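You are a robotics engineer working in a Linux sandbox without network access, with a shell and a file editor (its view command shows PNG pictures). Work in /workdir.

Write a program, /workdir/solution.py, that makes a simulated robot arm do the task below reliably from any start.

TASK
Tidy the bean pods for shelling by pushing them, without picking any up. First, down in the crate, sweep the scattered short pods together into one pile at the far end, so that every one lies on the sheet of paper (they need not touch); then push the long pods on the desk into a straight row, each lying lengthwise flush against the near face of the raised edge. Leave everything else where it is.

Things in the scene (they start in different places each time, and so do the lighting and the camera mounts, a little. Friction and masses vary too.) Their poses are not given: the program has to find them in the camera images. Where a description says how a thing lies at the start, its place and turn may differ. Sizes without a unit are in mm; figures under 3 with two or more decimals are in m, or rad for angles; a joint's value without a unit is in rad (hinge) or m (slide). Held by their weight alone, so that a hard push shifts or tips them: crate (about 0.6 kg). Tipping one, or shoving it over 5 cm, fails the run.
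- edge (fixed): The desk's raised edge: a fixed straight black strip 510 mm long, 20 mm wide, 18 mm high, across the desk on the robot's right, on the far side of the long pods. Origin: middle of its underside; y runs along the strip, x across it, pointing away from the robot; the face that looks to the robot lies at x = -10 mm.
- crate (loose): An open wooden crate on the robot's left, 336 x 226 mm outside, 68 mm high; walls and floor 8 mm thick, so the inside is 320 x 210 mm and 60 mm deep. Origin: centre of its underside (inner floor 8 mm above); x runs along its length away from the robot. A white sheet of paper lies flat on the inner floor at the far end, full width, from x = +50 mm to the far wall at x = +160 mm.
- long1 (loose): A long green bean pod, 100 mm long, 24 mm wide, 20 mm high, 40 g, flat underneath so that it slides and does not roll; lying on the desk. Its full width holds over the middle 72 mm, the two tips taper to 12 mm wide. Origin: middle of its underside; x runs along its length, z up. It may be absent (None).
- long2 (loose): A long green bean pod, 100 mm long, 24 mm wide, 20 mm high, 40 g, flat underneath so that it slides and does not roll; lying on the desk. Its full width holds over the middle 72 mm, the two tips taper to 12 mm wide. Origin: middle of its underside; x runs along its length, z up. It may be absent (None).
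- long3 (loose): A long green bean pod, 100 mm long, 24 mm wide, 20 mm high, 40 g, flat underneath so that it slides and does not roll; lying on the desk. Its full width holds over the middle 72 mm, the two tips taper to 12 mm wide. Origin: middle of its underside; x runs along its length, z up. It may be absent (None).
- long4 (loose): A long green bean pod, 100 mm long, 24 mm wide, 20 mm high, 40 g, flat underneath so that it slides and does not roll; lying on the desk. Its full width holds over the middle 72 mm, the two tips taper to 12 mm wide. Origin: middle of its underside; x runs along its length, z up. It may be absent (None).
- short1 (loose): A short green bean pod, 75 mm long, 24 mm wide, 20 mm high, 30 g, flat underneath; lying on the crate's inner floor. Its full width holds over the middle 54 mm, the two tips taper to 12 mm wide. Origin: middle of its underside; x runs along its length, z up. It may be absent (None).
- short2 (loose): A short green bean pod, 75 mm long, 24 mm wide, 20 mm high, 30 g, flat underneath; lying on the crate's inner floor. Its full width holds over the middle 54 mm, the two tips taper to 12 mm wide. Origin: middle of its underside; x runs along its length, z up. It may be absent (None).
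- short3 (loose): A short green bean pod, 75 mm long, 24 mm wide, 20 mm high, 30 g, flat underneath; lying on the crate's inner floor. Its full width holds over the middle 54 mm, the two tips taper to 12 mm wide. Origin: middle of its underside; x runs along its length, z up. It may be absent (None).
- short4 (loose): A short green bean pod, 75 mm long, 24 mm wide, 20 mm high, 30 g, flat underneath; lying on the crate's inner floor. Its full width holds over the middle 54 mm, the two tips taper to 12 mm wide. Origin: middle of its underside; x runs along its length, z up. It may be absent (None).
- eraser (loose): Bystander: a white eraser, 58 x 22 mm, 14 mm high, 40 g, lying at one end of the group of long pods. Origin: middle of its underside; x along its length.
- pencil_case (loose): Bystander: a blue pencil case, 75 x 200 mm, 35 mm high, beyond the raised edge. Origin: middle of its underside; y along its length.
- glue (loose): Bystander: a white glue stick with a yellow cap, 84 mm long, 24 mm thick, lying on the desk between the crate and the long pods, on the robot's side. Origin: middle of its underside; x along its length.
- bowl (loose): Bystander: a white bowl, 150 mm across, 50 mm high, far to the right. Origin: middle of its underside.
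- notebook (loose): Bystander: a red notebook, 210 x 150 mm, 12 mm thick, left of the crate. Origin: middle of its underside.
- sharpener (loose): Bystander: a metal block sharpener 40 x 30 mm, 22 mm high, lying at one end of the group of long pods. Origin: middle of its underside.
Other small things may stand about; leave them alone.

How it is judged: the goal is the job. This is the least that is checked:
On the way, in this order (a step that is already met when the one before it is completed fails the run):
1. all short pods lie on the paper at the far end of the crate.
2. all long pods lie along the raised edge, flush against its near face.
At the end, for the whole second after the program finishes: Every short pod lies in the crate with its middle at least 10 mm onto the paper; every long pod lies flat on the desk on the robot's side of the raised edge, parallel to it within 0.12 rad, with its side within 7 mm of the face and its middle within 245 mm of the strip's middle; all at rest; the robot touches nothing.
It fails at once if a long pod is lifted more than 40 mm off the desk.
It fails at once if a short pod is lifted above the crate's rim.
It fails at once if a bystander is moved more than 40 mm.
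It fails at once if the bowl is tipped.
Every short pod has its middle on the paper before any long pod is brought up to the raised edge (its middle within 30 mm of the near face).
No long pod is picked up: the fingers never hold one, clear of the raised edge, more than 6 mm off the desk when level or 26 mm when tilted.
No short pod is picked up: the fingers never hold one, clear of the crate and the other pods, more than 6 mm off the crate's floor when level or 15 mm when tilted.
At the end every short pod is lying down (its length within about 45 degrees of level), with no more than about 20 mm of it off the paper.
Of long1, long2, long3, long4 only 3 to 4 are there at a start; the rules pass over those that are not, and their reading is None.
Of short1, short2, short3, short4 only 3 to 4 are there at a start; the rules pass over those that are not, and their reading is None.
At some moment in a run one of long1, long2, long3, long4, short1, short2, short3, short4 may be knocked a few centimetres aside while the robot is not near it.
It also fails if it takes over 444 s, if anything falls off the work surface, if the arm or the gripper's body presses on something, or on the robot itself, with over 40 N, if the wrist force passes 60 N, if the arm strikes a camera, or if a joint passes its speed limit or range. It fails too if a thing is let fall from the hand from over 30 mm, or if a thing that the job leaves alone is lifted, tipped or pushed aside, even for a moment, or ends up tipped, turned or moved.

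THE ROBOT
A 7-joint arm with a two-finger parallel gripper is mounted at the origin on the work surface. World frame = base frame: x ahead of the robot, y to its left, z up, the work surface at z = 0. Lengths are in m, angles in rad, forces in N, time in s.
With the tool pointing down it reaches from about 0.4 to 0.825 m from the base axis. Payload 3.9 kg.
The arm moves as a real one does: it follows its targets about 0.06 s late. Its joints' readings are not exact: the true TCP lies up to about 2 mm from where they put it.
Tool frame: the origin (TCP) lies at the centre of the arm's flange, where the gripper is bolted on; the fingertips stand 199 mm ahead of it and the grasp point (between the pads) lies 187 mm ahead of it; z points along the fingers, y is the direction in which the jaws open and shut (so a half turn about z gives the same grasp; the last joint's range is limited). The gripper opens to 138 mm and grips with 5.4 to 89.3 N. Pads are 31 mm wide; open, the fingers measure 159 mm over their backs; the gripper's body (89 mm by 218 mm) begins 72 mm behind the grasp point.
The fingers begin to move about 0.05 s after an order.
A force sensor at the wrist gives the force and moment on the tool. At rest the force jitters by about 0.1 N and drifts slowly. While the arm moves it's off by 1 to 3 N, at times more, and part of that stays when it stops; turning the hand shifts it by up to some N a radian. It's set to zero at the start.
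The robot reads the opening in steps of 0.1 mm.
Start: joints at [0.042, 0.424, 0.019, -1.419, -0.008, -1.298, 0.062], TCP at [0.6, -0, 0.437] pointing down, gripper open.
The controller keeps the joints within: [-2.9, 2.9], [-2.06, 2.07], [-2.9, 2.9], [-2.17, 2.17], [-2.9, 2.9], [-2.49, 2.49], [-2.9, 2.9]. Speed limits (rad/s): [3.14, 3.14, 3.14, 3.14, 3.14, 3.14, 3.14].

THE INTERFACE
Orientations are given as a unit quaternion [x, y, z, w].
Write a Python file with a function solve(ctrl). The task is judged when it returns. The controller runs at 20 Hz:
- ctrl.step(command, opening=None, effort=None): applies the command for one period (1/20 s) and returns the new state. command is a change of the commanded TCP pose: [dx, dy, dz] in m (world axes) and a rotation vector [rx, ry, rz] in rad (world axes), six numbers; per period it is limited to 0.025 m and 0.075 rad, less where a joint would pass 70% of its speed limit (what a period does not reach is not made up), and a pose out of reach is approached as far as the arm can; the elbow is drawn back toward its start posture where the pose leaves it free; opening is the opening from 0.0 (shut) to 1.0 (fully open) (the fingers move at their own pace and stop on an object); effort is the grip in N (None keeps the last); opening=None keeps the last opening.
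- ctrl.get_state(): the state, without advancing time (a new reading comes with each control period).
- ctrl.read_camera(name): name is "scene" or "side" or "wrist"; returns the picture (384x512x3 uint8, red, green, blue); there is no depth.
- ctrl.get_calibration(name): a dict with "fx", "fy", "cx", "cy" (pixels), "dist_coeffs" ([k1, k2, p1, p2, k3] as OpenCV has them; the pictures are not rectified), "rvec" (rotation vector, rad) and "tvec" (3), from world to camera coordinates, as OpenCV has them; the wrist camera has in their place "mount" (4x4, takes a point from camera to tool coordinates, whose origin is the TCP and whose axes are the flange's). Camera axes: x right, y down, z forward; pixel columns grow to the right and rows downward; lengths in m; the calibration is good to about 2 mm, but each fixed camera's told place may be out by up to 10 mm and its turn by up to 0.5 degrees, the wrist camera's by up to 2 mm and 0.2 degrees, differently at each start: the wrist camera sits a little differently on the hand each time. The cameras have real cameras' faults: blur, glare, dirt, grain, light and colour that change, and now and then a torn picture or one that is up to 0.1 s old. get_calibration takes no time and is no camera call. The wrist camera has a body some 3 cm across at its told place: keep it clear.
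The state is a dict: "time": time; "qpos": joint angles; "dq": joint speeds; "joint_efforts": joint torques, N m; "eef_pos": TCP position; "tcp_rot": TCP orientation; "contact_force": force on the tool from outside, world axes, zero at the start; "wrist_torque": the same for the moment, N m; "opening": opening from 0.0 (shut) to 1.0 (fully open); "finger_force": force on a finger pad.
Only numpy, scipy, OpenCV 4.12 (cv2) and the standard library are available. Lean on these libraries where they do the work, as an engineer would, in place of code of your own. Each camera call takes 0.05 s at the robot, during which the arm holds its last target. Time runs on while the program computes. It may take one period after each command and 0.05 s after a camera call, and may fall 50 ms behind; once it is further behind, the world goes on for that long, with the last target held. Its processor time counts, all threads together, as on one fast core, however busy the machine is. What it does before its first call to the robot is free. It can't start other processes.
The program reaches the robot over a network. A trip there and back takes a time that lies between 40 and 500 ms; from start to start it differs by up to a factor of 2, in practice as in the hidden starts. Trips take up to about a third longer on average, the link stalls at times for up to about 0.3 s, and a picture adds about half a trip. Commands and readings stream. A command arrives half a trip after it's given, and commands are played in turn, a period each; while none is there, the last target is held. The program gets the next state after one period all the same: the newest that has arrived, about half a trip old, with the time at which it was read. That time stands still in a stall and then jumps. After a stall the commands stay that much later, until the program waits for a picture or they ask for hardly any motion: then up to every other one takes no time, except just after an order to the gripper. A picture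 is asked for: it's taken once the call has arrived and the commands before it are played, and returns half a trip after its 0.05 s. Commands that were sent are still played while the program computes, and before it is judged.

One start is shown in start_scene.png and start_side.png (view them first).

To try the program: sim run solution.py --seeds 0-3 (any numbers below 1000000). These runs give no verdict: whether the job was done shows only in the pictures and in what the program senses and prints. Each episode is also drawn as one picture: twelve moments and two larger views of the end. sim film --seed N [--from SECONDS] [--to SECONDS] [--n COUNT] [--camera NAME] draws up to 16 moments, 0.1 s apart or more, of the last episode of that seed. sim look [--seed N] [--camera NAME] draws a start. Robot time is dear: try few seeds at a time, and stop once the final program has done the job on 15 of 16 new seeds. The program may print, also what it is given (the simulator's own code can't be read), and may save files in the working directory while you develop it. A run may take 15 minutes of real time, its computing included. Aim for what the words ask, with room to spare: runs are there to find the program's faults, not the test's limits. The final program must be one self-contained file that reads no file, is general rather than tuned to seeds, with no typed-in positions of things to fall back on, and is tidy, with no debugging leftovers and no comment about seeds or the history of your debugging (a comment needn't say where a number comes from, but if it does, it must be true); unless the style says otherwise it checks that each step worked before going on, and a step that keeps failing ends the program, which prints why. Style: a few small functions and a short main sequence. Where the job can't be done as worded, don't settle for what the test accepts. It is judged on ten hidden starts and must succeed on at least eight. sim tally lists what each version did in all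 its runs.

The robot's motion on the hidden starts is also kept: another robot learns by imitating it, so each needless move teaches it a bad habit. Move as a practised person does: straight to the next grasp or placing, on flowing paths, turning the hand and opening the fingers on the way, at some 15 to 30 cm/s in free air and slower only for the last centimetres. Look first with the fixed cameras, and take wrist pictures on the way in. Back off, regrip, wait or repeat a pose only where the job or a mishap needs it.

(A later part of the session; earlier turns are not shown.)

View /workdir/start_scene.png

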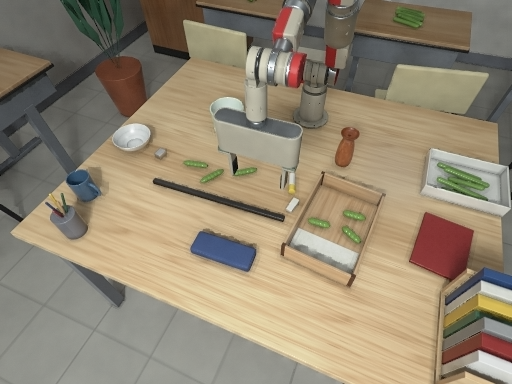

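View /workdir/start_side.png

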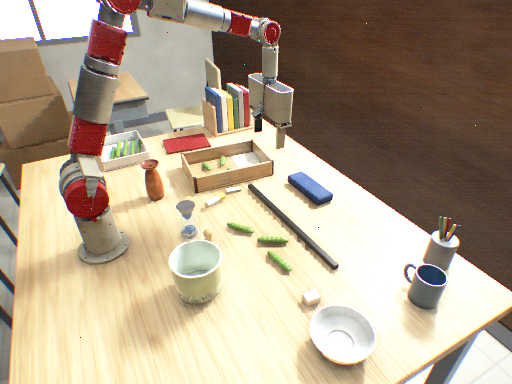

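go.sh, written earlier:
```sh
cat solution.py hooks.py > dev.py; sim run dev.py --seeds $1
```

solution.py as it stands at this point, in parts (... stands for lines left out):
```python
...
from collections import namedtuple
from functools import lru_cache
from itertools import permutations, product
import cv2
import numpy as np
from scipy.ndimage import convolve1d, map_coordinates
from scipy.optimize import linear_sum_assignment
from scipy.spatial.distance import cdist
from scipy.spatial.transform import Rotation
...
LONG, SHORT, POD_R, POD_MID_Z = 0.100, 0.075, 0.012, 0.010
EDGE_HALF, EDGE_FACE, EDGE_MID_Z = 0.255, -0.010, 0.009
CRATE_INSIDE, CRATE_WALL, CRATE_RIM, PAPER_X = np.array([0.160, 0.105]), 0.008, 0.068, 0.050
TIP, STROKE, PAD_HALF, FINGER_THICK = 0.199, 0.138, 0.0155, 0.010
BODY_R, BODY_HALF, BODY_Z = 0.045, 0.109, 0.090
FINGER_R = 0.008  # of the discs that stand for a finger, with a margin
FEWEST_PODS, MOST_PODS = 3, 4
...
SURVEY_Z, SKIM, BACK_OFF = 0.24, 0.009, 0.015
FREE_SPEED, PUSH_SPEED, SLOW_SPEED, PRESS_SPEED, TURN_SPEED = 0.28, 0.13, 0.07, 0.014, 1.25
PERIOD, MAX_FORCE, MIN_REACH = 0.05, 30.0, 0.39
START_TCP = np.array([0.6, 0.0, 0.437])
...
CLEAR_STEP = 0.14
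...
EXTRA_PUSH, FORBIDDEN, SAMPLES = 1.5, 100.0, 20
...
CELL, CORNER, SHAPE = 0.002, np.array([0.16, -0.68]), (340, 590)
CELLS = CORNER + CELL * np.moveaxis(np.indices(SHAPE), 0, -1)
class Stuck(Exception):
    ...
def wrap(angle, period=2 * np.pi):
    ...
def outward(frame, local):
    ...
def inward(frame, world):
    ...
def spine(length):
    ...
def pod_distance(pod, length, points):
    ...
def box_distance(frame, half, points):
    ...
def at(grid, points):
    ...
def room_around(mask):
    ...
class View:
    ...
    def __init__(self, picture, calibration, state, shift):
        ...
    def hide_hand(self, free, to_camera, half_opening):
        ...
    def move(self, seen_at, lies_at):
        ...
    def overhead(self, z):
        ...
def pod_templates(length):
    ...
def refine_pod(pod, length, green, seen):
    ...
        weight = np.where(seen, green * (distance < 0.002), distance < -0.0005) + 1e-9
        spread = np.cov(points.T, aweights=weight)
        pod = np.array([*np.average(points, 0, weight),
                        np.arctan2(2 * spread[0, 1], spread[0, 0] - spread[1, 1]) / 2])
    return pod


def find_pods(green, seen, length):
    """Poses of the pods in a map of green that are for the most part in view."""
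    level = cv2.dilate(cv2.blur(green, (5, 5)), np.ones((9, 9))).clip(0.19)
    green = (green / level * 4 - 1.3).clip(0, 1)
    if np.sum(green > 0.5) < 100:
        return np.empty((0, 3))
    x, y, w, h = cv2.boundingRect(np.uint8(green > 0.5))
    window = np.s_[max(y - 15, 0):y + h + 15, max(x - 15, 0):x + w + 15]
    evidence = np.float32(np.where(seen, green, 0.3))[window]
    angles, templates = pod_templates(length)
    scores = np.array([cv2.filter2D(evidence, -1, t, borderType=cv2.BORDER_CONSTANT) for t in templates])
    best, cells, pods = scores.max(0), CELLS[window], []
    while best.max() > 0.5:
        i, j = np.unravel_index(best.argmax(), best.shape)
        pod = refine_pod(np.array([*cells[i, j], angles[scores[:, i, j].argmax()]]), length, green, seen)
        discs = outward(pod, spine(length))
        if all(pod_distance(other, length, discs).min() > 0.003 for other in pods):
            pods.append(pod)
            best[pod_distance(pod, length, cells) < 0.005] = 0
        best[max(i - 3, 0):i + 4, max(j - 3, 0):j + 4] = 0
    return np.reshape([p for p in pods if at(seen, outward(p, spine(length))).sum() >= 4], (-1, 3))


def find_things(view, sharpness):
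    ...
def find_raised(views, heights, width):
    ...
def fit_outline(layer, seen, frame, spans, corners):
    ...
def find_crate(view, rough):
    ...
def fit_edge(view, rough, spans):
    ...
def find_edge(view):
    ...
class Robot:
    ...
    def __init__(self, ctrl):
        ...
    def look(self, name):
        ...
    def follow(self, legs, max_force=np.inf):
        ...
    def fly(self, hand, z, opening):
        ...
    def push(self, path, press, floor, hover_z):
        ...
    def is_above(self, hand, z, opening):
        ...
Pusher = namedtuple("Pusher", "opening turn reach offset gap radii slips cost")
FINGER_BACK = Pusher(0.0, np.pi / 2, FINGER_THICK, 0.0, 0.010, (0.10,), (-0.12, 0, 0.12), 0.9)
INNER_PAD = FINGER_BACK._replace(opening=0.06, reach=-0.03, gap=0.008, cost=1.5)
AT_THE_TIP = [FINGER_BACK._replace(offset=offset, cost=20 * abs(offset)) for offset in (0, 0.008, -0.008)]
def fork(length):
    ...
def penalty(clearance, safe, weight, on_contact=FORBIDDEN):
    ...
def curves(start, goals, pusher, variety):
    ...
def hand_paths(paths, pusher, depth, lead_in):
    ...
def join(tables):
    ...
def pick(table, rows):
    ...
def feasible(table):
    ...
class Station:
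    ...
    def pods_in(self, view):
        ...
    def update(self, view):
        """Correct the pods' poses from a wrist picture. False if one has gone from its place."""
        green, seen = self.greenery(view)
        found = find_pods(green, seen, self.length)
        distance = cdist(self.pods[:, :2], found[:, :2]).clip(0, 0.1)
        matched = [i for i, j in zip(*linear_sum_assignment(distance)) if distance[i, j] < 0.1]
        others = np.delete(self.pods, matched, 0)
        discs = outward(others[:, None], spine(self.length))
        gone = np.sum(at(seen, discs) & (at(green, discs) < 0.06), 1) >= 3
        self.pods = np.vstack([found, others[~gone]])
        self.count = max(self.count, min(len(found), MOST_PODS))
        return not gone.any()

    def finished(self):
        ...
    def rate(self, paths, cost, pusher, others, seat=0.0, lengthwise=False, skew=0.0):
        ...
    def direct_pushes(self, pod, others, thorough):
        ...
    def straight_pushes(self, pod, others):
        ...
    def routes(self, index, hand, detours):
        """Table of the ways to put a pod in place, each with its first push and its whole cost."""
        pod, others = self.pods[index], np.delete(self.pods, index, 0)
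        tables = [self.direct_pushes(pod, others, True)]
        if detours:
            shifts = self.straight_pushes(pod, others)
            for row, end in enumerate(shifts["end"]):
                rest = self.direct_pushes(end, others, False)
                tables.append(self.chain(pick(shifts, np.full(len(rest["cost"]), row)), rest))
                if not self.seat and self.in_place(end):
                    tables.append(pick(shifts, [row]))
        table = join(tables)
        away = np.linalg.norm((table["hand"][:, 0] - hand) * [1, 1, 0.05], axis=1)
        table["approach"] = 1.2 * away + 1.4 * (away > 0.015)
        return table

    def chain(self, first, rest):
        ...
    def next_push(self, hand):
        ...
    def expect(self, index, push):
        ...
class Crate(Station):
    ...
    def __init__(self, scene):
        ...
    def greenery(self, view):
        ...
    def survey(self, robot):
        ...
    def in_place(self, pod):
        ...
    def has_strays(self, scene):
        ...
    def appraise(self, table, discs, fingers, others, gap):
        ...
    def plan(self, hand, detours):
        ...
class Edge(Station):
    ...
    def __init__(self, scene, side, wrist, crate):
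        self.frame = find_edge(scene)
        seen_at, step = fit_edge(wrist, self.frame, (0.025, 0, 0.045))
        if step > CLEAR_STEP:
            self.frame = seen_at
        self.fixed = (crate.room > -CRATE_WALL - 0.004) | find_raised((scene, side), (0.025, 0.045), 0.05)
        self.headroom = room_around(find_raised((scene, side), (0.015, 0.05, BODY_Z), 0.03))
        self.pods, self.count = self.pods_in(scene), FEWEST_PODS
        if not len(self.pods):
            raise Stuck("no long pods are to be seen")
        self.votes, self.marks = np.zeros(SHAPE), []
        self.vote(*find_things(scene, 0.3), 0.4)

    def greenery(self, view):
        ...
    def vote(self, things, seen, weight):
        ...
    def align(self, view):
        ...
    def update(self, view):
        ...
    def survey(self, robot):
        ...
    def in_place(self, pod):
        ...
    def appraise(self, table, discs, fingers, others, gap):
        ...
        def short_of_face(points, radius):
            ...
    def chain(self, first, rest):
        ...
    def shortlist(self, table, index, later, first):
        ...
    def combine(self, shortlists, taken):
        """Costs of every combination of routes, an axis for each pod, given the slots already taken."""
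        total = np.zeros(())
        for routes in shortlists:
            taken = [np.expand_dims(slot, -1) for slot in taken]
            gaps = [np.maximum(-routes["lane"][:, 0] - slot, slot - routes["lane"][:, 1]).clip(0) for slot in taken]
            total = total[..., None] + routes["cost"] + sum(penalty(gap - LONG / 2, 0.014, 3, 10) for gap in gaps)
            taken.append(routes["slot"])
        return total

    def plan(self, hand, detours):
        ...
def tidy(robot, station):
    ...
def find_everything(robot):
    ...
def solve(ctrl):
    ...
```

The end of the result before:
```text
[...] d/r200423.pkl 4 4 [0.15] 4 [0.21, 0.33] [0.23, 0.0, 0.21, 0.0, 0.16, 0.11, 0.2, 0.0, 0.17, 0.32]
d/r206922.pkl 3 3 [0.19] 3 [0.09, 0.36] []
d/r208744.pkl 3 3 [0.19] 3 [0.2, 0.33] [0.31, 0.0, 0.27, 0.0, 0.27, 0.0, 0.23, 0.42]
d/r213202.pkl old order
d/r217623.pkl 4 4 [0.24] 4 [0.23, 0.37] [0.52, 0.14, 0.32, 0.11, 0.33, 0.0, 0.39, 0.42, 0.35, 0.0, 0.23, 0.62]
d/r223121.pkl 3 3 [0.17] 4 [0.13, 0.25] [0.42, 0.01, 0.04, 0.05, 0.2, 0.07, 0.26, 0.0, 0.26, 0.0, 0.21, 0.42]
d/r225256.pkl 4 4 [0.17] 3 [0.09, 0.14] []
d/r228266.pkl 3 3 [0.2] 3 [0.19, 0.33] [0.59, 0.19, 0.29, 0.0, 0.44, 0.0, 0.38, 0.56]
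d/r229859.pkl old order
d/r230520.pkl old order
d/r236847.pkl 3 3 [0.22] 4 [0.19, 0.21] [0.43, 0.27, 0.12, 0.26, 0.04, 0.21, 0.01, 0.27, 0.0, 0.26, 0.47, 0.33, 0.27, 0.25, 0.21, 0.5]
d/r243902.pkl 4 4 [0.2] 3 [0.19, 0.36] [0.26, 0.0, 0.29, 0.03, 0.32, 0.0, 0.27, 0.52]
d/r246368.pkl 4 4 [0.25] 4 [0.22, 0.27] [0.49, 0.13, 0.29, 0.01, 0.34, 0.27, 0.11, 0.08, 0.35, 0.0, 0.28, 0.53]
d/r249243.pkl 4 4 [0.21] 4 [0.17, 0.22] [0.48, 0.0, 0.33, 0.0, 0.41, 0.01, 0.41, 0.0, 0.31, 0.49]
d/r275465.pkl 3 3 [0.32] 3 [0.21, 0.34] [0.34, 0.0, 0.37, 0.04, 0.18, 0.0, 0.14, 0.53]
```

```bash
cd /workdir && sh go.sh 110-110; sh go.sh 113-113
```

```text
seed 110: ran (97.02 s, 4.69 s of it while the program computed)
  peaks (forces smoothed over 0.04 s; joint_speed as a share of its limit): {'wrist_N': 55.38, 'joint_speed': 0.49}
  printed:
      3.6 look z0.24 short moved [11 12  9] n3 frame (546.4 272.9 0.02)[[-65, -51], [15, 50], [-70, 48]] 
      6.5 look z0.08 short moved [2 2 1] n3 frame (546.4 272.9 0.02) 
     10.6 PUSH F c1.0 turn 0.00 len 189 err(along,across,ang) (-7.1 -2.4 -0.07) now (100.4 39.9 -0.07) F [ 0.  0. -1.] n3 plan 0.14s 
     12.8 look z0.08 short moved [0 0 2] n3 frame (546.4 272.9 0.02) 
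     17.1 PUSH F c0.9 turn 0.00 len 205 err(along,across,ang) (-3.7 2.7 0.03) now (112.3 -46.3 0.03) F [ 0. -0. -0.] n3 plan 0.07s 
     20.2 look z0.24 long  moved [ 8  8 12] n3 frame (575.2 -137.9 -0.02)[[-203, -141], [-88, 12], [-100, 153]] 
       scene crate [[109, -46], [97, 42], [113, 48]] wrist [[112, -46], [100, 44], [121, 52]]
     22.7 look z0.06 long  moved [0 3 0] n3 frame (575.2 -137.9 -0.02) 
     26.3 PUSH F c0.3 turn 0.00 len 97 err(along,across,ang) (-4.8 -1.1 -0.00) now (-20.9 10.4 -0.00) F [-0.  0. -0.] n3 plan 0.07s 
     28.6 look z0.06 long  moved [0 6 0] n3 frame (574.7 -137.9 -0.02) 
     32.0 PUSH B c1.1 turn 0.59 len 93 err(along,across,ang) (1.7 -0.5 -0.00) now (-21.6 138.4 -0.00) F [-0.  1. -1.] n3 plan 0.07s 
     35.1 look z0.06 long  moved [0 0 5] n3 frame (574.7 -137.9 -0.02) 
     39.6 PUSH F c0.3 turn 0.52 len 192 err(along,across,ang) (-0.3 -2.5 0.00) now (-20.6 -149.1 0.00) F [-0. -0. -0.] n4 plan 0.04s 
     42.0 look z0.06 long  moved [0 7 0 0] n4 frame (575.4 -137.9 -0.01) 
     44.4 look z0.06 long  moved [3 0 0 0] n4 frame (575.4 -137.9 -0.01) 
     49.2 PUSH F c5.4 turn -0.15 len 157 err(along,across,ang) (-12.4 5.7 0.23) now (-28.8 -228.0 0.23) F [ 0.  0. -1.] n4 plan 0.15s 
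     51.1 look z0.06 long  moved [3 1 0 0] n4 frame (576.0 -137.9 -0.01) 
     54.0 PUSH F c5.5 turn 0.00 len 29 err(along,across,ang) (3.0 -1.1 -0.01) now (-21.0 -142.3 -0.01) F [ 0.  0. -0.] n3 plan 0.10s GONE
     56.3 look z0.24 long  moved [1 3 1] n4 frame (576.0 -137.9 -0.01)[[-20, 10], [-20, -143], [-20, 141], [-99, -195]] 
     59.0 look z0.06 long  moved [0 2 0 2] n4 frame (576.5 -137.9 -0.01) 
     63.6 PUSH F c0.4 turn -1.51 len 127 err(along,across,ang) (0.0 0.0 -0.00) now (-22.0 -149.2 0.00) F [-0.  0. -0.] n4 plan 0.18s 
     66.3 PUSH F c0.0 turn -0.00 len 17 err(along,across,ang) (0.1 4.6 0.00) now (-26.6 -143.4 0.00) F [-0. -0. -1.] n4 plan 0.11s 
     68.1 look z0.06 long  moved [0 1 0 0] n4 frame (576.5 -137.9 -0.01) 
     69.7 look z0.06 long  moved [1 1 0 0] n4 frame (576.6 -137.9 -0.01) 
     73.0 PUSH Bs c2.6 turn 0.00 len 110 err(along,across,ang) (1.9 -9.1 -0.09) now (-69.8 -52.3 0.08) F [ 0.  0. -1.] n4 plan 0.10s 
     74.8 look z0.06 long  moved [1 0 1 0] n4 frame (576.5 -137.9 -0.01) 
     77.8 PUSH Bs c5.8 turn 0.00 len 70 err(along,across,ang) (10.4 -1.2 0.08) now (-27.0 -213.7 0.08) F [-0.  0. -1.] n4 plan 0.17s 
     79.6 look z0.06 long  moved [0 0 0 0] n4 frame (576.5 -137.9 -0.01) 
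     82.7 PUSH F c1.4 turn 0.00 len 21 err(along,across,ang) (1.9 -1.2 0.01) now (-20.8 -211.3 0.01) F [-0. -0. -0.] n4 plan 0.12s 
     85.1 look z0.06 long  moved [0 1 1 1] n4 frame (576.4 -137.9 -0.01) 
     87.8 PUSH Bs c1.8 turn 0.00 len 55 err(along,across,ang) (9.3 -2.1 0.03) now (-69.1 -108.2 0.09) F [ 0.  0. -1.] n4 plan 0.14s 
     89.6 look z0.06 long  moved [1 0 0 2] n4 frame (576.4 -137.9 -0.01) 
     92.9 PUSH F c0.1 turn -0.09 len 60 err(along,across,ang) (0.7 -1.6 0.00) now (-20.4 -103.4 0.00) F [ 0.  0. -1.] n4 plan 0.01s 
     95.0 look z0.24 long  moved [0 1 2 2] n4 frame (576.4 -137.9 -0.01)[[-20, 10], [-20, -104], [-20, 140], [-21, -210]] 
       scene crate [[113, -19], [112, 55]] wrist [[112, -46], [100, 44], [121, 52]]
    Done: 3 short pods on the paper, 4 long pods along the edge.
    d/r206922.pkl
seed 110 drawn, picture: /workdir/pics/film_36_110.png
1 run
seed 113: ran (51.72 s, 2.89 s of it while the program computed)
  peaks (forces smoothed over 0.04 s; joint_speed as a share of its limit): {'wrist_N': 15.02, 'joint_speed': 0.38}
  printed:
      4.0 look z0.24 short moved [ 8  7 11 10] n4 frame (499.6 276.7 -0.08)[[-67, -53], [-62, 48], [5, -45], [17, 51]] 
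      7.0 look z0.08 short moved [1 0 1 1] n4 frame (499.6 276.7 -0.08) 
     11.1 PUSH F c1.1 turn 0.00 len 175 err(along,across,ang) (0.7 -6.1 -0.06) now (104.1 49.0 -0.06) F [ 0.  0. -1.] n4 plan 0.26s 
     13.5 look z0.08 short moved [4 0 0 2] n4 frame (499.6 276.7 -0.08) 
     17.8 PUSH F c1.1 turn 0.00 len 190 err(along,across,ang) (-4.2 -6.3 0.00) now (104.4 -48.0 0.00) F [ 0. -0. -0.] n4 plan 0.13s 
     21.1 look z0.24 long  moved [3 8 3] n3 frame (594.5 -208.1 0.00)[[-207, -194], [-129, 215], [-79, 75]] 
       scene crate [[103, -47], [103, 49]] wrist [[123, -39], [104, -48], [126, 52], [106, 48]]
     24.1 look z0.06 long  moved [0 0 4] n3 frame (594.2 -208.1 0.00) 
     27.9 PUSH F c0.2 turn -0.36 len 70 err(along,across,ang) (-1.3 0.7 -0.00) now (-22.0 73.0 -0.00) F [ 0.  0. -1.] n3 plan 0.39s 
     30.2 look z0.06 long  moved [0 0 1] n3 frame (593.5 -208.1 0.00) 
     34.7 PUSH F c1.0 turn -0.20 len 144 err(along,across,ang) (-4.9 -0.8 -0.00) now (-19.5 189.0 -0.01) F [ 0.  0. -1.] n3 plan 0.22s 
     38.0 look z0.06 long  moved [0 0 6] n3 frame (592.6 -208.1 0.01) 
     40.8 PUSH Bs c6.2 turn 0.00 len 25 err(along,across,ang) (2.0 -1.8 -0.08) now (-210.7 -175.7 0.58) F [-0.  0. -1.] n3 plan 0.14s 
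     42.7 look z0.06 long  moved [3 0 0] n3 frame (592.6 -208.1 0.01) 
     47.1 PUSH F c0.4 turn -0.58 len 205 err(along,across,ang) (-3.8 -1.0 -0.00) now (-21.8 -168.5 -0.00) F [ 0.  0. -1.] n3 plan 0.04s 
     49.6 look z0.24 long  moved [3 3 5] n3 frame (593.0 -208.1 0.01)[[-22, 193], [-23, 74], [-24, -170]] 
       scene crate [[103, -46], [103, 49]] wrist [[123, -39], [104, -48], [126, 52], [106, 48]]
    Done: 4 short pods on the paper, 3 long pods along the edge.
    d/r225256.pkl
seed 113 drawn, picture: /workdir/pics/film_37_113.png
1 run
```

```bash
cd /workdir && python3 show.py d/r206922.pkl a.png; python3 - <<'E'
import pickle,numpy as np
D=pickle.load(open('d/r206922.pkl','rb'))
for c,s in D['log']:
    if np.linalg.norm(s['contact_force'])>6:print(round(s['time'],2),s['eef_pos'].round(3),s['contact_force'].round(0))
E
cat show.py
```

View /workdir/pics/film_36_110.png

View /workdir/a.png

```text
30.83 [0.533 0.    0.207] [-5.  1.  4.]
47.52 [ 0.519 -0.35   0.207] [-7.  1.  2.]
47.57 [ 0.52  -0.349  0.207] [-9.  1.  5.]
47.62 [ 0.52  -0.35   0.207] [-9.  3.  5.]
47.66 [ 0.52  -0.351  0.207] [-9.  1.  3.]
47.72 [ 0.52  -0.353  0.207] [-7.  1.  2.]
47.77 [ 0.52  -0.354  0.208] [-6. -0.  2.]
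47.82 [ 0.52  -0.355  0.208] [-6. -0.  1.]
47.87 [ 0.52  -0.355  0.208] [-6.  0.  1.]
47.92 [ 0.52  -0.355  0.208] [-6.  1.  2.]
47.97 [ 0.52  -0.356  0.207] [-7.  1.  3.]
48.02 [ 0.519 -0.356  0.207] [-5.  0.  4.]
52.49 [ 0.518 -0.285  0.207] [-8.  1.  2.]
52.54 [ 0.519 -0.285  0.206] [-8.  1.  1.]
52.59 [ 0.519 -0.286  0.206] [-8.  1.  2.]
52.64 [ 0.52  -0.287  0.207] [-8.  1.  1.]
61.59 [ 0.506 -0.282  0.206] [-9.  1.  3.]
61.64 [ 0.508 -0.282  0.206] [-14.   5.  10.]
61.69 [ 0.509 -0.284  0.205] [-17.   8.  15.]
61.74 [ 0.51  -0.286  0.205] [-19.   7.  13.]
61.79 [ 0.511 -0.288  0.205] [-19.   6.  11.]
61.84 [ 0.511 -0.288  0.205] [-20.   7.  12.]
61.89 [ 0.511 -0.288  0.205] [-21.   8.  13.]
61.94 [ 0.512 -0.288  0.205] [-22.   8.  16.]
61.99 [ 0.512 -0.288  0.205] [-22.  10.  19.]
62.04 [ 0.512 -0.288  0.205] [-23.   9.  19.]
62.09 [ 0.512 -0.289  0.204] [-21.   9.  17.]
62.14 [ 0.512 -0.289  0.204] [-17.   7.  13.]
62.19 [ 0.511 -0.289  0.204] [-15.   5.  11.]
62.24 [ 0.51  -0.289  0.204] [-12.   3.   7.]
62.29 [ 0.51  -0.288  0.204] [-13.   3.   9.]
62.34 [ 0.51  -0.288  0.204] [-13.   3.   8.]
62.39 [ 0.51  -0.288  0.204] [-13.   2.   5.]
62.44 [ 0.51  -0.288  0.204] [-13.   1.   0.]
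62.49 [ 0.51  -0.288  0.205] [-13.   1.  -2.]
62.54 [ 0.509 -0.288  0.208] [-11.  -0.  -4.]
62.59 [ 0.509 -0.288  0.212] [-9. -1. -2.]
62.64 [ 0.509 -0.288  0.217] [-7. -1. -1.]
62.69 [ 0.509 -0.287  0.222] [-6. -0. -0.]
64.64 [ 0.509 -0.28   0.219] [ 0. 10. 47.]
64.69 [ 0.511 -0.281  0.219] [-4.  7. 40.]
64.74 [ 0.512 -0.28   0.219] [-6.  7. 49.]
64.79 [ 0.513 -0.281  0.219] [-12.  14.  59.]
64.84 [ 0.515 -0.283  0.219] [-9. 11. 55.]
64.89 [ 0.517 -0.283  0.219] [-9. 10. 54.]
64.94 [ 0.518 -0.283  0.219] [-9.  9. 51.]
64.99 [ 0.518 -0.283  0.219] [-9.  8. 51.]
65.04 [ 0.518 -0.283  0.219] [-8.  8. 50.]
65.09 [ 0.519 -0.283  0.219] [-7.  7. 47.]
65.14 [ 0.519 -0.283  0.219] [-4.  4. 34.]
65.19 [ 0.519 -0.283  0.219] [-1. -2. 17.]
91.38 [ 0.528 -0.236  0.207] [-5.  3.  3.]
91.43 [ 0.528 -0.238  0.207] [-5.  2.  3.]
import pickle,sys
from solution import *
from t1 import outl
D=pickle.load(open(sys.argv[1],'rb'));I=[]
def proj(v,P,z):
    P=np.c_[P,np.full(len(P),z)];return cv2.projectPoints(P,cv2.Rodrigues(v.camera[:,:3])[0],v.camera[:,3].copy(),v.lens,v.distortion)[0].reshape(-1,2)
def poly(o,v,P,z,c,cl=True):
    u=proj(v,P,z)
    if abs(u).max()<3000:cv2.polylines(o,[np.int32(u*16)],cl,c,1,cv2.LINE_AA,4)
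def cap(L):
    a=np.linspace(-np.pi/2,np.pi/2,7);h=np.c_[L/2-.012+.012*np.cos(a),.012*np.sin(a)];return np.vstack([h,-h])
E=D['ev']
for k,e in enumerate(E):
    if e[0]!='upd':continue
    n,im,s=D['pics'][e[1]-1];v=View(im,D['cal'][n],s,0);o=np.uint8((im/255.)**.7*255);sh=e[2][0]=='s'
    for p in e[3]:poly(o,v,outward(p,cap(SHORT if sh else LONG)),.018 if sh else .01,(255,255,255))
    if sh:poly(o,v,outward(e[4],np.array([(.16,.105),(.05,.105),(.05,-.105),(.16,-.105)])),.008,(0,255,255))
    else:
        for x in(-.01,.01):
            for y in np.arange(-.255,.25,.051):poly(o,v,outward(e[4],np.array([(x,y),(x,y+.03)])),.018,(0,255,255),False)
    if k+1<len(E) and E[k+1][0]=='plan':
        q=E[k+1];poly(o,v,q[6]['hand'][:,:2],.01,(255,0,0),False)
        if not sh:
            for c in cv2.findContours(np.uint8(q[7]),cv2.RETR_LIST,cv2.CHAIN_APPROX_NONE)[0]:poly(o,v,CORNER+CELL*c[:,0,::-1],.014,(255,0,255))
    cv2.putText(o,'%.1f'%s['time'],(5,325),0,.6,(255,255,0));I.append(o[:335])
I=I[:int(sys.argv[3]) if len(sys.argv)>3 else 20]
while len(I)%4:I.append(0*I[0])
cv2.imwrite(sys.argv[2],np.vstack([np.hstack(I[i:i+4]) for i in range(0,len(I),4)])[...,::-1])
```

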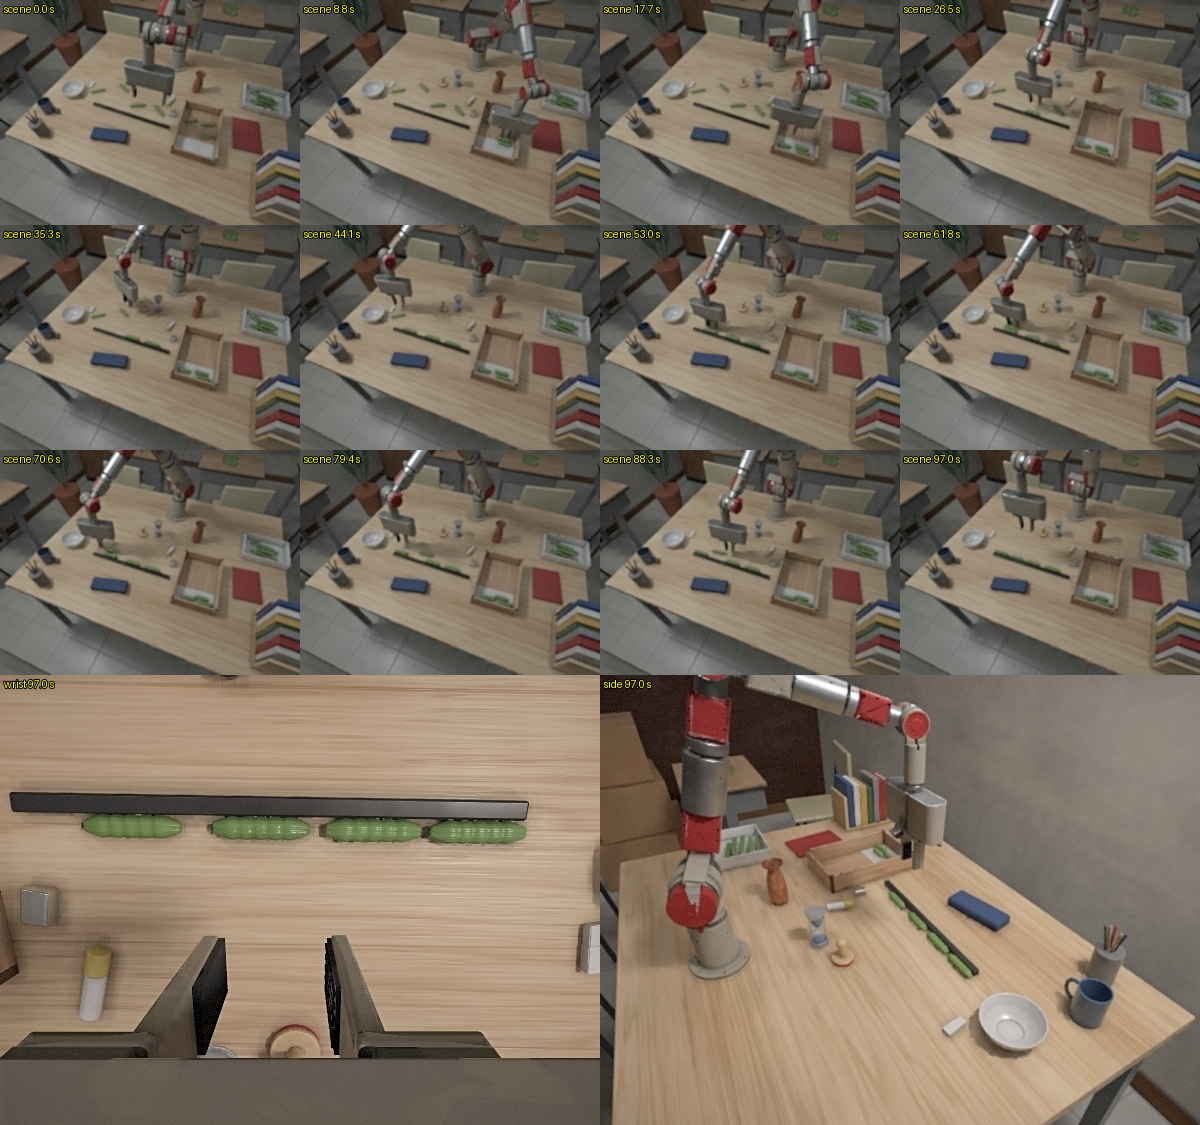

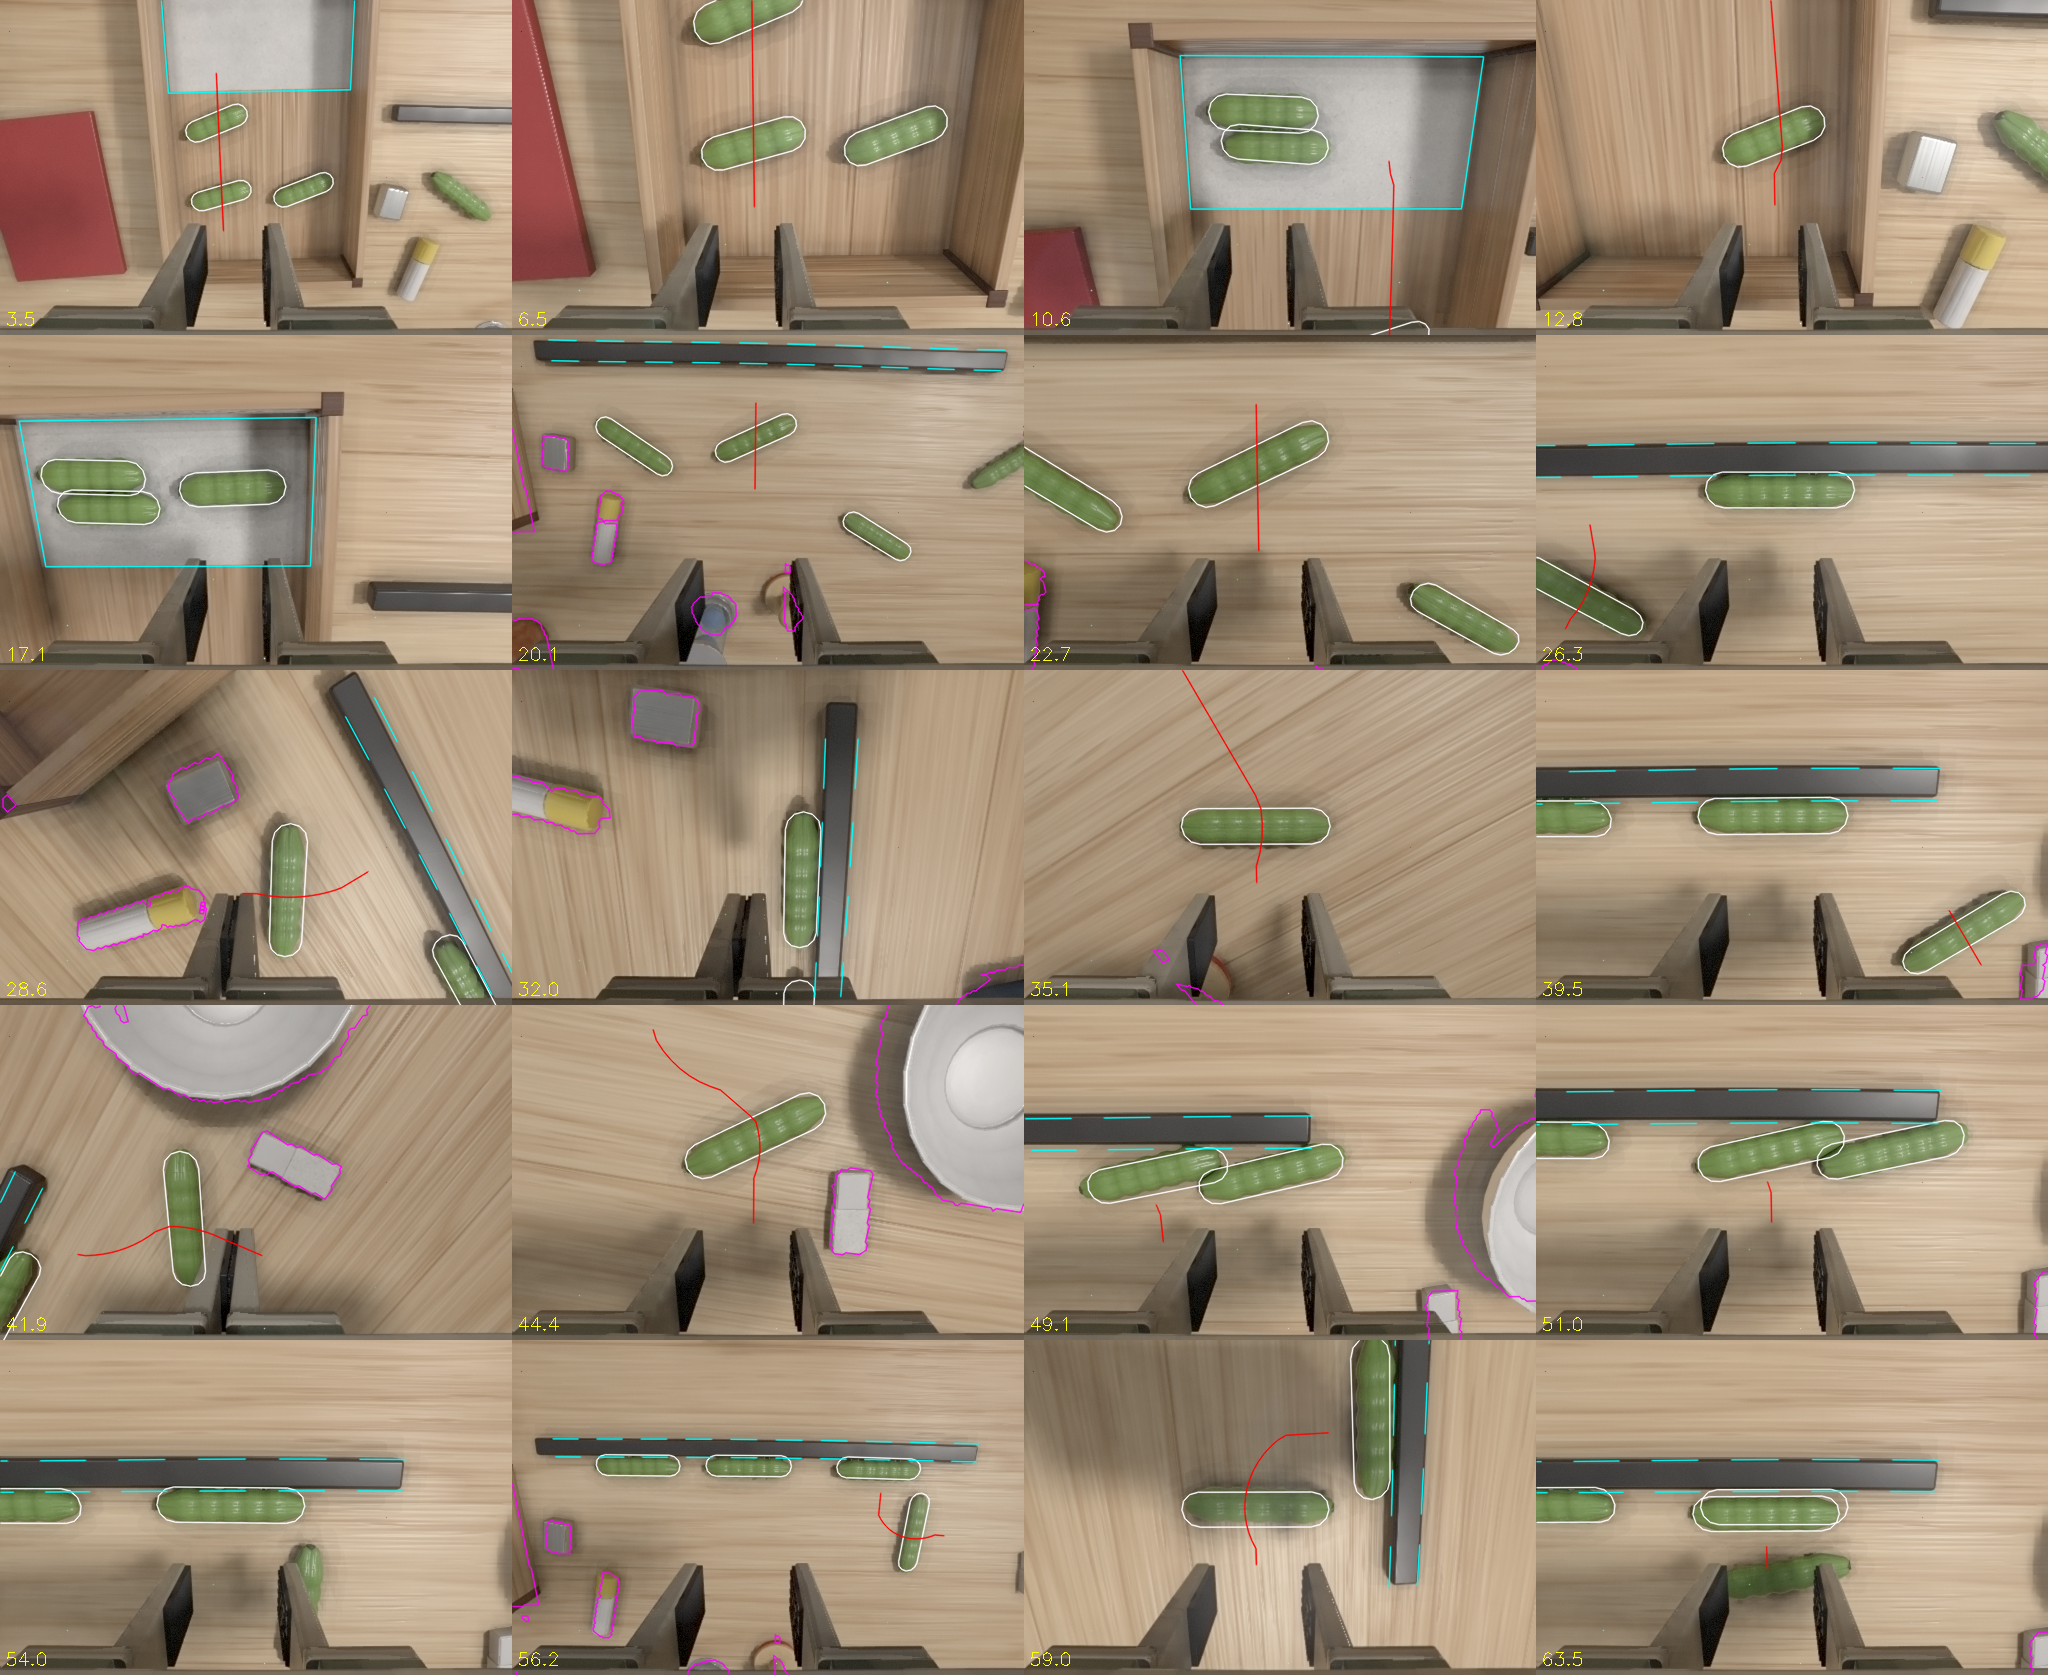

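```bash
cd /workdir && cat > t6.py <<'E'
import pickle,glob,sys
from solution import *
I=[]
for f in sys.argv[1:]:
    D=pickle.load(open(f,'rb'));row=[]
    for k in (4,1):
        n,im,s=D['pics'][k];v=View(im,D['cal'][n],s,np.zeros(2))
        g,b,br,seen=v.overhead(POD_MID_Z)
        print(n,find_pods(g*seen*(CELLS[...,1]<.08)*(CELLS[...,0]<.6),seen,LONG).round(3))
        row.append(cv2.resize(im,(683,512)));row.append(cv2.resize(np.dstack([np.uint8((g*seen/.3).clip(0,1)*255)]*3)[::-1,::-1][60:,200:],(713,512)))
    I+= [np.hstack(row[:2]),np.hstack(row[2:])]
cv2.imwrite('a.png',np.vstack(I)[...,::-1])
E
python3 t6.py d/r206922.pkl; cat t2.py
```

View /workdir/a.png

```text
scene [[ 0.484  0.024  0.977]
 [ 0.494 -0.115 -1.135]
 [ 0.382 -0.262  0.986]]
side [[ 0.383 -0.276  1.046]
 [ 0.498 -0.122 -1.164]
 [ 0.48  -0.427 -0.954]
 [ 0.485  0.018  0.989]]
import sys,time,pickle,glob
from solution import *
def rnd(seed):
    r=np.random.default_rng(seed);e=Edge.__new__(Edge)
    while True:
        e.frame=np.array([r.uniform(.53,.66),r.uniform(-.25,-.18),r.uniform(-.06,.06)])
        cy=r.uniform(.21,.32);m=box_distance(np.array([.52,cy,0]),(.172,.117),CELLS)<0
        for p,h in(((r.uniform(.42,.54),r.uniform(.07,.13),r.uniform(-.4,.4)),(.03,.013)),((r.uniform(.43,.53),r.uniform(-.52,-.45),r.uniform(-.4,.4)),(.022,.018)),((r.uniform(.34,.38),r.uniform(.05,.1),r.uniform(-.4,.4)),(.042,.013))):
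            m|=box_distance(np.array(p),h,CELLS)<0
        m|=np.linalg.norm(CELLS-[.46,r.uniform(-.68,-.6)],axis=2)<.08
        e.room=room_around(m);t=(np.linalg.norm(CELLS-[.25,-.07],axis=2)<.04)|(np.linalg.norm(CELLS-[.22,-.3],axis=2)<.08);e.headroom=room_around(t)
        P=[];n=r.integers(3,5)
        for k in range(300):
            p=np.array([r.uniform(.39,.52),r.uniform(-.44,.04),np.pi/2+r.uniform(-1.2,1.2)]);d=outward(p,spine(LONG))
            if at(e.room,d).min()>.024 and inward(e.frame,d)[:,0].max()<-.04 and all(pod_distance(o,LONG,d).min()>.032 for o in P):P.append(p)
            if len(P)==n:e.pods=np.array(P);e.count=3;return e,m
def rndc(seed):
    r=np.random.default_rng(seed);c=Crate.__new__(Crate);c.frame=np.array([r.uniform(.47,.58),.27,r.uniform(-.1,.1)]);c.room=-box_distance(c.frame,CRATE_INSIDE,CELLS)
    P=[[x+r.uniform(-.01,.01),y+r.uniform(-.008,.008),np.pi/2+r.uniform(-.45,.45)] for x in(-.06,.015) for y in(-.05,.05)]
    if r.random()<.5:P.pop(r.integers(4))
    c.count=3;c.pods=outward(c.frame,np.array(P));return c,c.room<0
def run(e,m):
    img=np.full(SHAPE+(3,),255,'u1');img[m]=120;img[box_distance(e.frame,(.01,.255),CELLS)<0]=0 if isinstance(e,Edge) else img[box_distance(e.frame,(.01,.255),CELLS)<0]
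    px=lambda p:np.int32((p[...,:2]-CORNER)/CELL)[...,::-1]
    for p in e.pods:img[pod_distance(p,e.length,CELLS)<0]=(150,230,150)
    hand=np.array([.46,-.2,0]);log=[];T=0
    for k in range(9):
        if e.finished():break
        t=time.time()
        try:i,p=e.next_push(hand)
        except Stuck:p=None
        if p is None:log.append('STUCK');break
        T=max(T,time.time()-t)
        log.append('BFH'[int(p['opening']>0)+int(p['opening']>.055)]+('' if (p['seat'] or type(e) is Crate) else 's')+'%.1f'%(p['cost']+0*p['clash'].sum()))
        cv2.polylines(img,[px(p['hand'])],False,(0,0,255) if (p['seat'] or type(e) is Crate) else (255,0,0));cv2.putText(img,str(k),tuple(px(p['hand'][0])),0,.4,(0,0,0))
        a=p['opening']/2+.005
        for s in(a,-a):cv2.line(img,*[tuple(px(outward(p['hand'][0],[x,s]))) for x in(-.012,.012)],(0,0,200),4)
        car=np.delete(np.arange(len(e.pods)),i)[p['carried']];e.pods[i]=p['end'];e.pods[car,0]=p['end'][0]+.026;e.pods[car,2]=p['end'][2];hand=p['hand'][-1]
    for p in e.pods:img[abs(pod_distance(p,e.length,CELLS))<.001]=(0,120,0)
    return log,T,img[60:300,60:][::-1,::-1]
def knock(e,r,i):
    for k in range(200):
        a=r.uniform(0,6.3);p=e.pods[i]+[*(r.uniform(.025,.06)*np.array([np.cos(a),np.sin(a)])),r.uniform(-.7,.7)];d=outward(p,spine(e.length))
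        if at(e.room,d).min()>.014 and (isinstance(e,Crate) or inward(e.frame,d)[:,0].max()<-.023) and all(pod_distance(o,e.length,d).min()>.013 for o in np.delete(e.pods,i,0)):e.pods[i]=p;return
def rndk(s,f,after):
    e,m=f(s);r=np.random.default_rng(s)
    if after:run(e,m)
    knock(e,r,r.integers(len(e.pods)));return e,m
if __name__=='__main__':
    I=[]
    for s in range(int(sys.argv[2]),int(sys.argv[3])):
        e,m={'e':rnd,'c':rndc,'ek':lambda s:rndk(s,rnd,1),'ck':lambda s:rndk(s,rndc,1),'cb':lambda s:rndk(s,rndc,0)}[sys.argv[1]](s);n=len(e.pods);log,T,img=run(e,m);print(s,n,e.finished(),log,round(T,2));I+=[img]*(not e.finished() or len(log)>n+1 or (sys.argv[1][-1]=='k' and len(log)>2))
    I=I[:24];I+=[0*img]*(4-len(I)%4);cv2.imwrite(sys.argv[1]+'.png',np.vstack([np.hstack(I[i:i+4]) for i in range(0,len(I),4)]))
```

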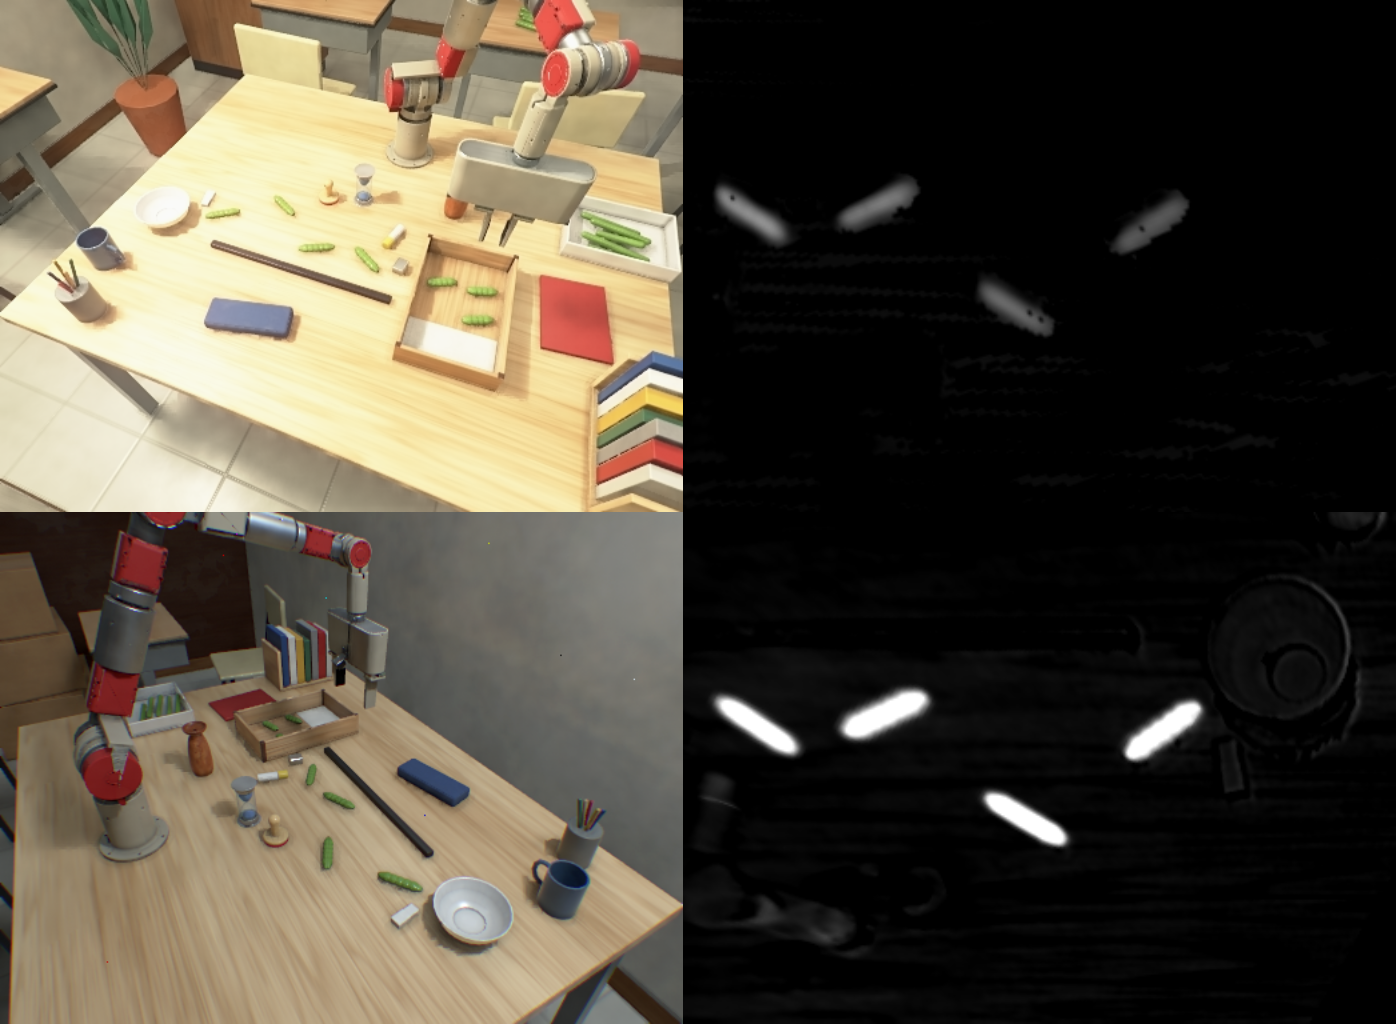

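```bash
cd /workdir && cp solution.py v2.py && python3 - <<'E'
s=open('solution.py').read()
def rep(a,b):
    global s
    assert s.count(a)==1,a
    s=s.replace(a,b)
rep('''def find_pods(green, seen, length):
    """Poses of the pods in a map of green that are for the most part in view."""
    level = cv2.dilate(cv2.blur(green, (5, 5)), np.ones((9, 9))).clip(0.19)
''','''def find_pods(green, seen, length, discs_seen=4):
    """Poses of the pods in a map of green that have at least so many of their five discs in view."""
    level = cv2.dilate(cv2.blur(green, (5, 5)), np.ones((9, 9)))
    level = level.clip(np.clip(0.8 * level.max(), 0.11, 0.19))  # overexposed pods are pale
''')
rep(".sum() >= 4], (-1, 3))",".sum() >= discs_seen], (-1, 3))")
rep('''        found = find_pods(green, seen, self.length)
        distance''','''        found = find_pods(green, seen, self.length, 2)
        discs = outward(found[:, None], spine(self.length))
        in_view = at(seen, discs)
        clear = in_view.sum(1) >= 4
        known = np.zeros(len(found), bool)  # a partly hidden pod that lies as expected keeps its pose
        for pod in self.pods:
            known |= np.all((pod_distance(pod, self.length, discs) < 0.003) | ~in_view, 1)
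        found = found[clear | ~known]
        distance''')
rep('''< 0.06), 1) >= 3
''','''< 0.06), 1) >= 3
        gone |= np.any(cdist(others[:, :2], found[:, :2]) < POD_R, 1)
''')
rep("min(len(found), MOST_PODS))","min(clear.sum(), MOST_PODS))")
rep("if not self.seat and self.in_place(end):","if self.in_place(end) and (self.in_place(pod) or not self.seat):")
rep("self.pods, self.count = self.pods_in(scene), FEWEST_PODS\n        if not len(self.pods):\n            raise Stuck(\"no long","self.pods, self.count = max(self.pods_in(scene), self.pods_in(side), key=len), FEWEST_PODS\n        if not len(self.pods):\n            raise Stuck(\"no long")
rep('''            total = total[..., None] + routes["cost"] + sum(penalty(gap - LONG / 2, 0.014, 3, 10) for gap in gaps)
''','''            crowding = sum(penalty(gap - LONG / 2 + 0.004, 0.018, 9) for gap in gaps)  # tapered tips may brush
            total = total[..., None] + routes["cost"] + crowding
''')
open('solution.py','w').write(s)
E
cat > t7.py <<'E'
import pickle,glob,sys,copy
import solution as S, v2
from solution import *
for f in sorted(glob.glob('d/r*.pkl')):
    D=pickle.load(open(f,'rb'))
    if [p[0] for p in D["pics"][:5]]!=["scene","side","wrist","wrist","scene"]:continue
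    V=[View(im,D['cal'][n],s,np.zeros(2)) for n,im,s in D['pics']]
    c=Crate(V[0]);n0=len(c.pods)
    class R:
        def fly(s,*a):return V[3]
    c.survey(R());e=Edge(V[4],V[1],V[2],c)
    print(f,n0,len(c.pods),len(e.pods_in(V[4])),len(e.pods_in(V[1])),'strays',[c.has_strays(v) for v,p in zip(V,D['pics']) if p[0]=='scene'][2:])
    prev={};E=D['ev']
    for k,ev in enumerate(E):
        st=c if ev[2][0]=='s' else e
        if ev[0]=='plan':
            st.pods=ev[3].copy();last=ev;continue
        v=V[ev[1]-1]
        if k and E[k-1][0]=='plan' and np.linalg.norm(D['pics'][ev[1]-1][2]['eef_pos'][:2]-last[6]['hand'][-1,:2])<np.linalg.norm(D['pics'][ev[1]-1][2]['eef_pos'][:2]-last[6]['hand'][0,:2]) and D['pics'][ev[1]-1][2]['eef_pos'][2]<.4: st.expect(last[5],last[6])
        if st is e:st.frame=ev[4];st.marks=[]
        r=st.update(v)
        d=cdist(st.pods[:,:2],ev[3][:,:2])
        if len(st.pods)!=len(ev[3]) or d.min(1).max()>.008 or not r: print('   ',round(D['pics'][ev[1]-1][2]['time'],1),ev[2],len(ev[3]),len(st.pods),(d.min(1)*1e3).round(),r)
        st.pods=ev[3].copy()
E
python3 t7.py; python3 t2.py e 0 150 > e.log;  python3 t2.py ek 0 100 > ek.log; grep -c True e.log ek.log; grep False e.log ek.log
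```

```text
d/r174192.pkl 3 3 3 3 strays [False, False]
d/r189823.pkl 4 4 4 4 strays [False, False]
d/r200423.pkl 4 4 4 4 strays [False, False]
d/r206922.pkl 3 3 4 4 strays [False, False]
    20.1 long pods 3 4 [  0.   0.   0. 179.] True
    54.0 long pods 3 3 [1. 1. 1.] False
    59.0 long pods 4 4 [ 4.  4.  8. 11.] True
    63.5 long pods 4 4 [ 0. 46.  1.  1.] True
d/r208744.pkl 3 3 3 3 strays [False, False]
d/r217623.pkl 4 4 4 5 strays [False, False]
    20.4 long pods 4 5 [  0.   0.   0.   0. 162.] True
d/r223121.pkl 3 3 4 4 strays [False, False]
    50.5 long pods 4 4 [ 1. 14.  3.  4.] True
d/r225256.pkl 4 4 3 3 strays [False, False]
    42.6 long pods 3 4 [  0. 167.   0.   0.] True
d/r228266.pkl 3 3 3 3 strays [False, False]
d/r236847.pkl 3 3 4 4 strays [False, False, False]
d/r243902.pkl 4 4 3 3 strays [False, False]
d/r246368.pkl 4 4 4 6 strays [False, False]
    19.7 long pods 4 5 [  0.   0.   0.   0. 204.] False
d/r249243.pkl 4 4 4 4 strays [False, False]
d/r275465.pkl 3 3 3 5 strays [False, False]
    18.9 long pods 3 5 [  0.   0.   0. 192. 168.] True
e.log:149
ek.log:97
e.log:65 4 False ['STUCK'] 0
ek.log:19 4 False ['STUCK'] 0
ek.log:28 3 False ['STUCK'] 0
ek.log:65 4 False ['STUCK'] 0
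```

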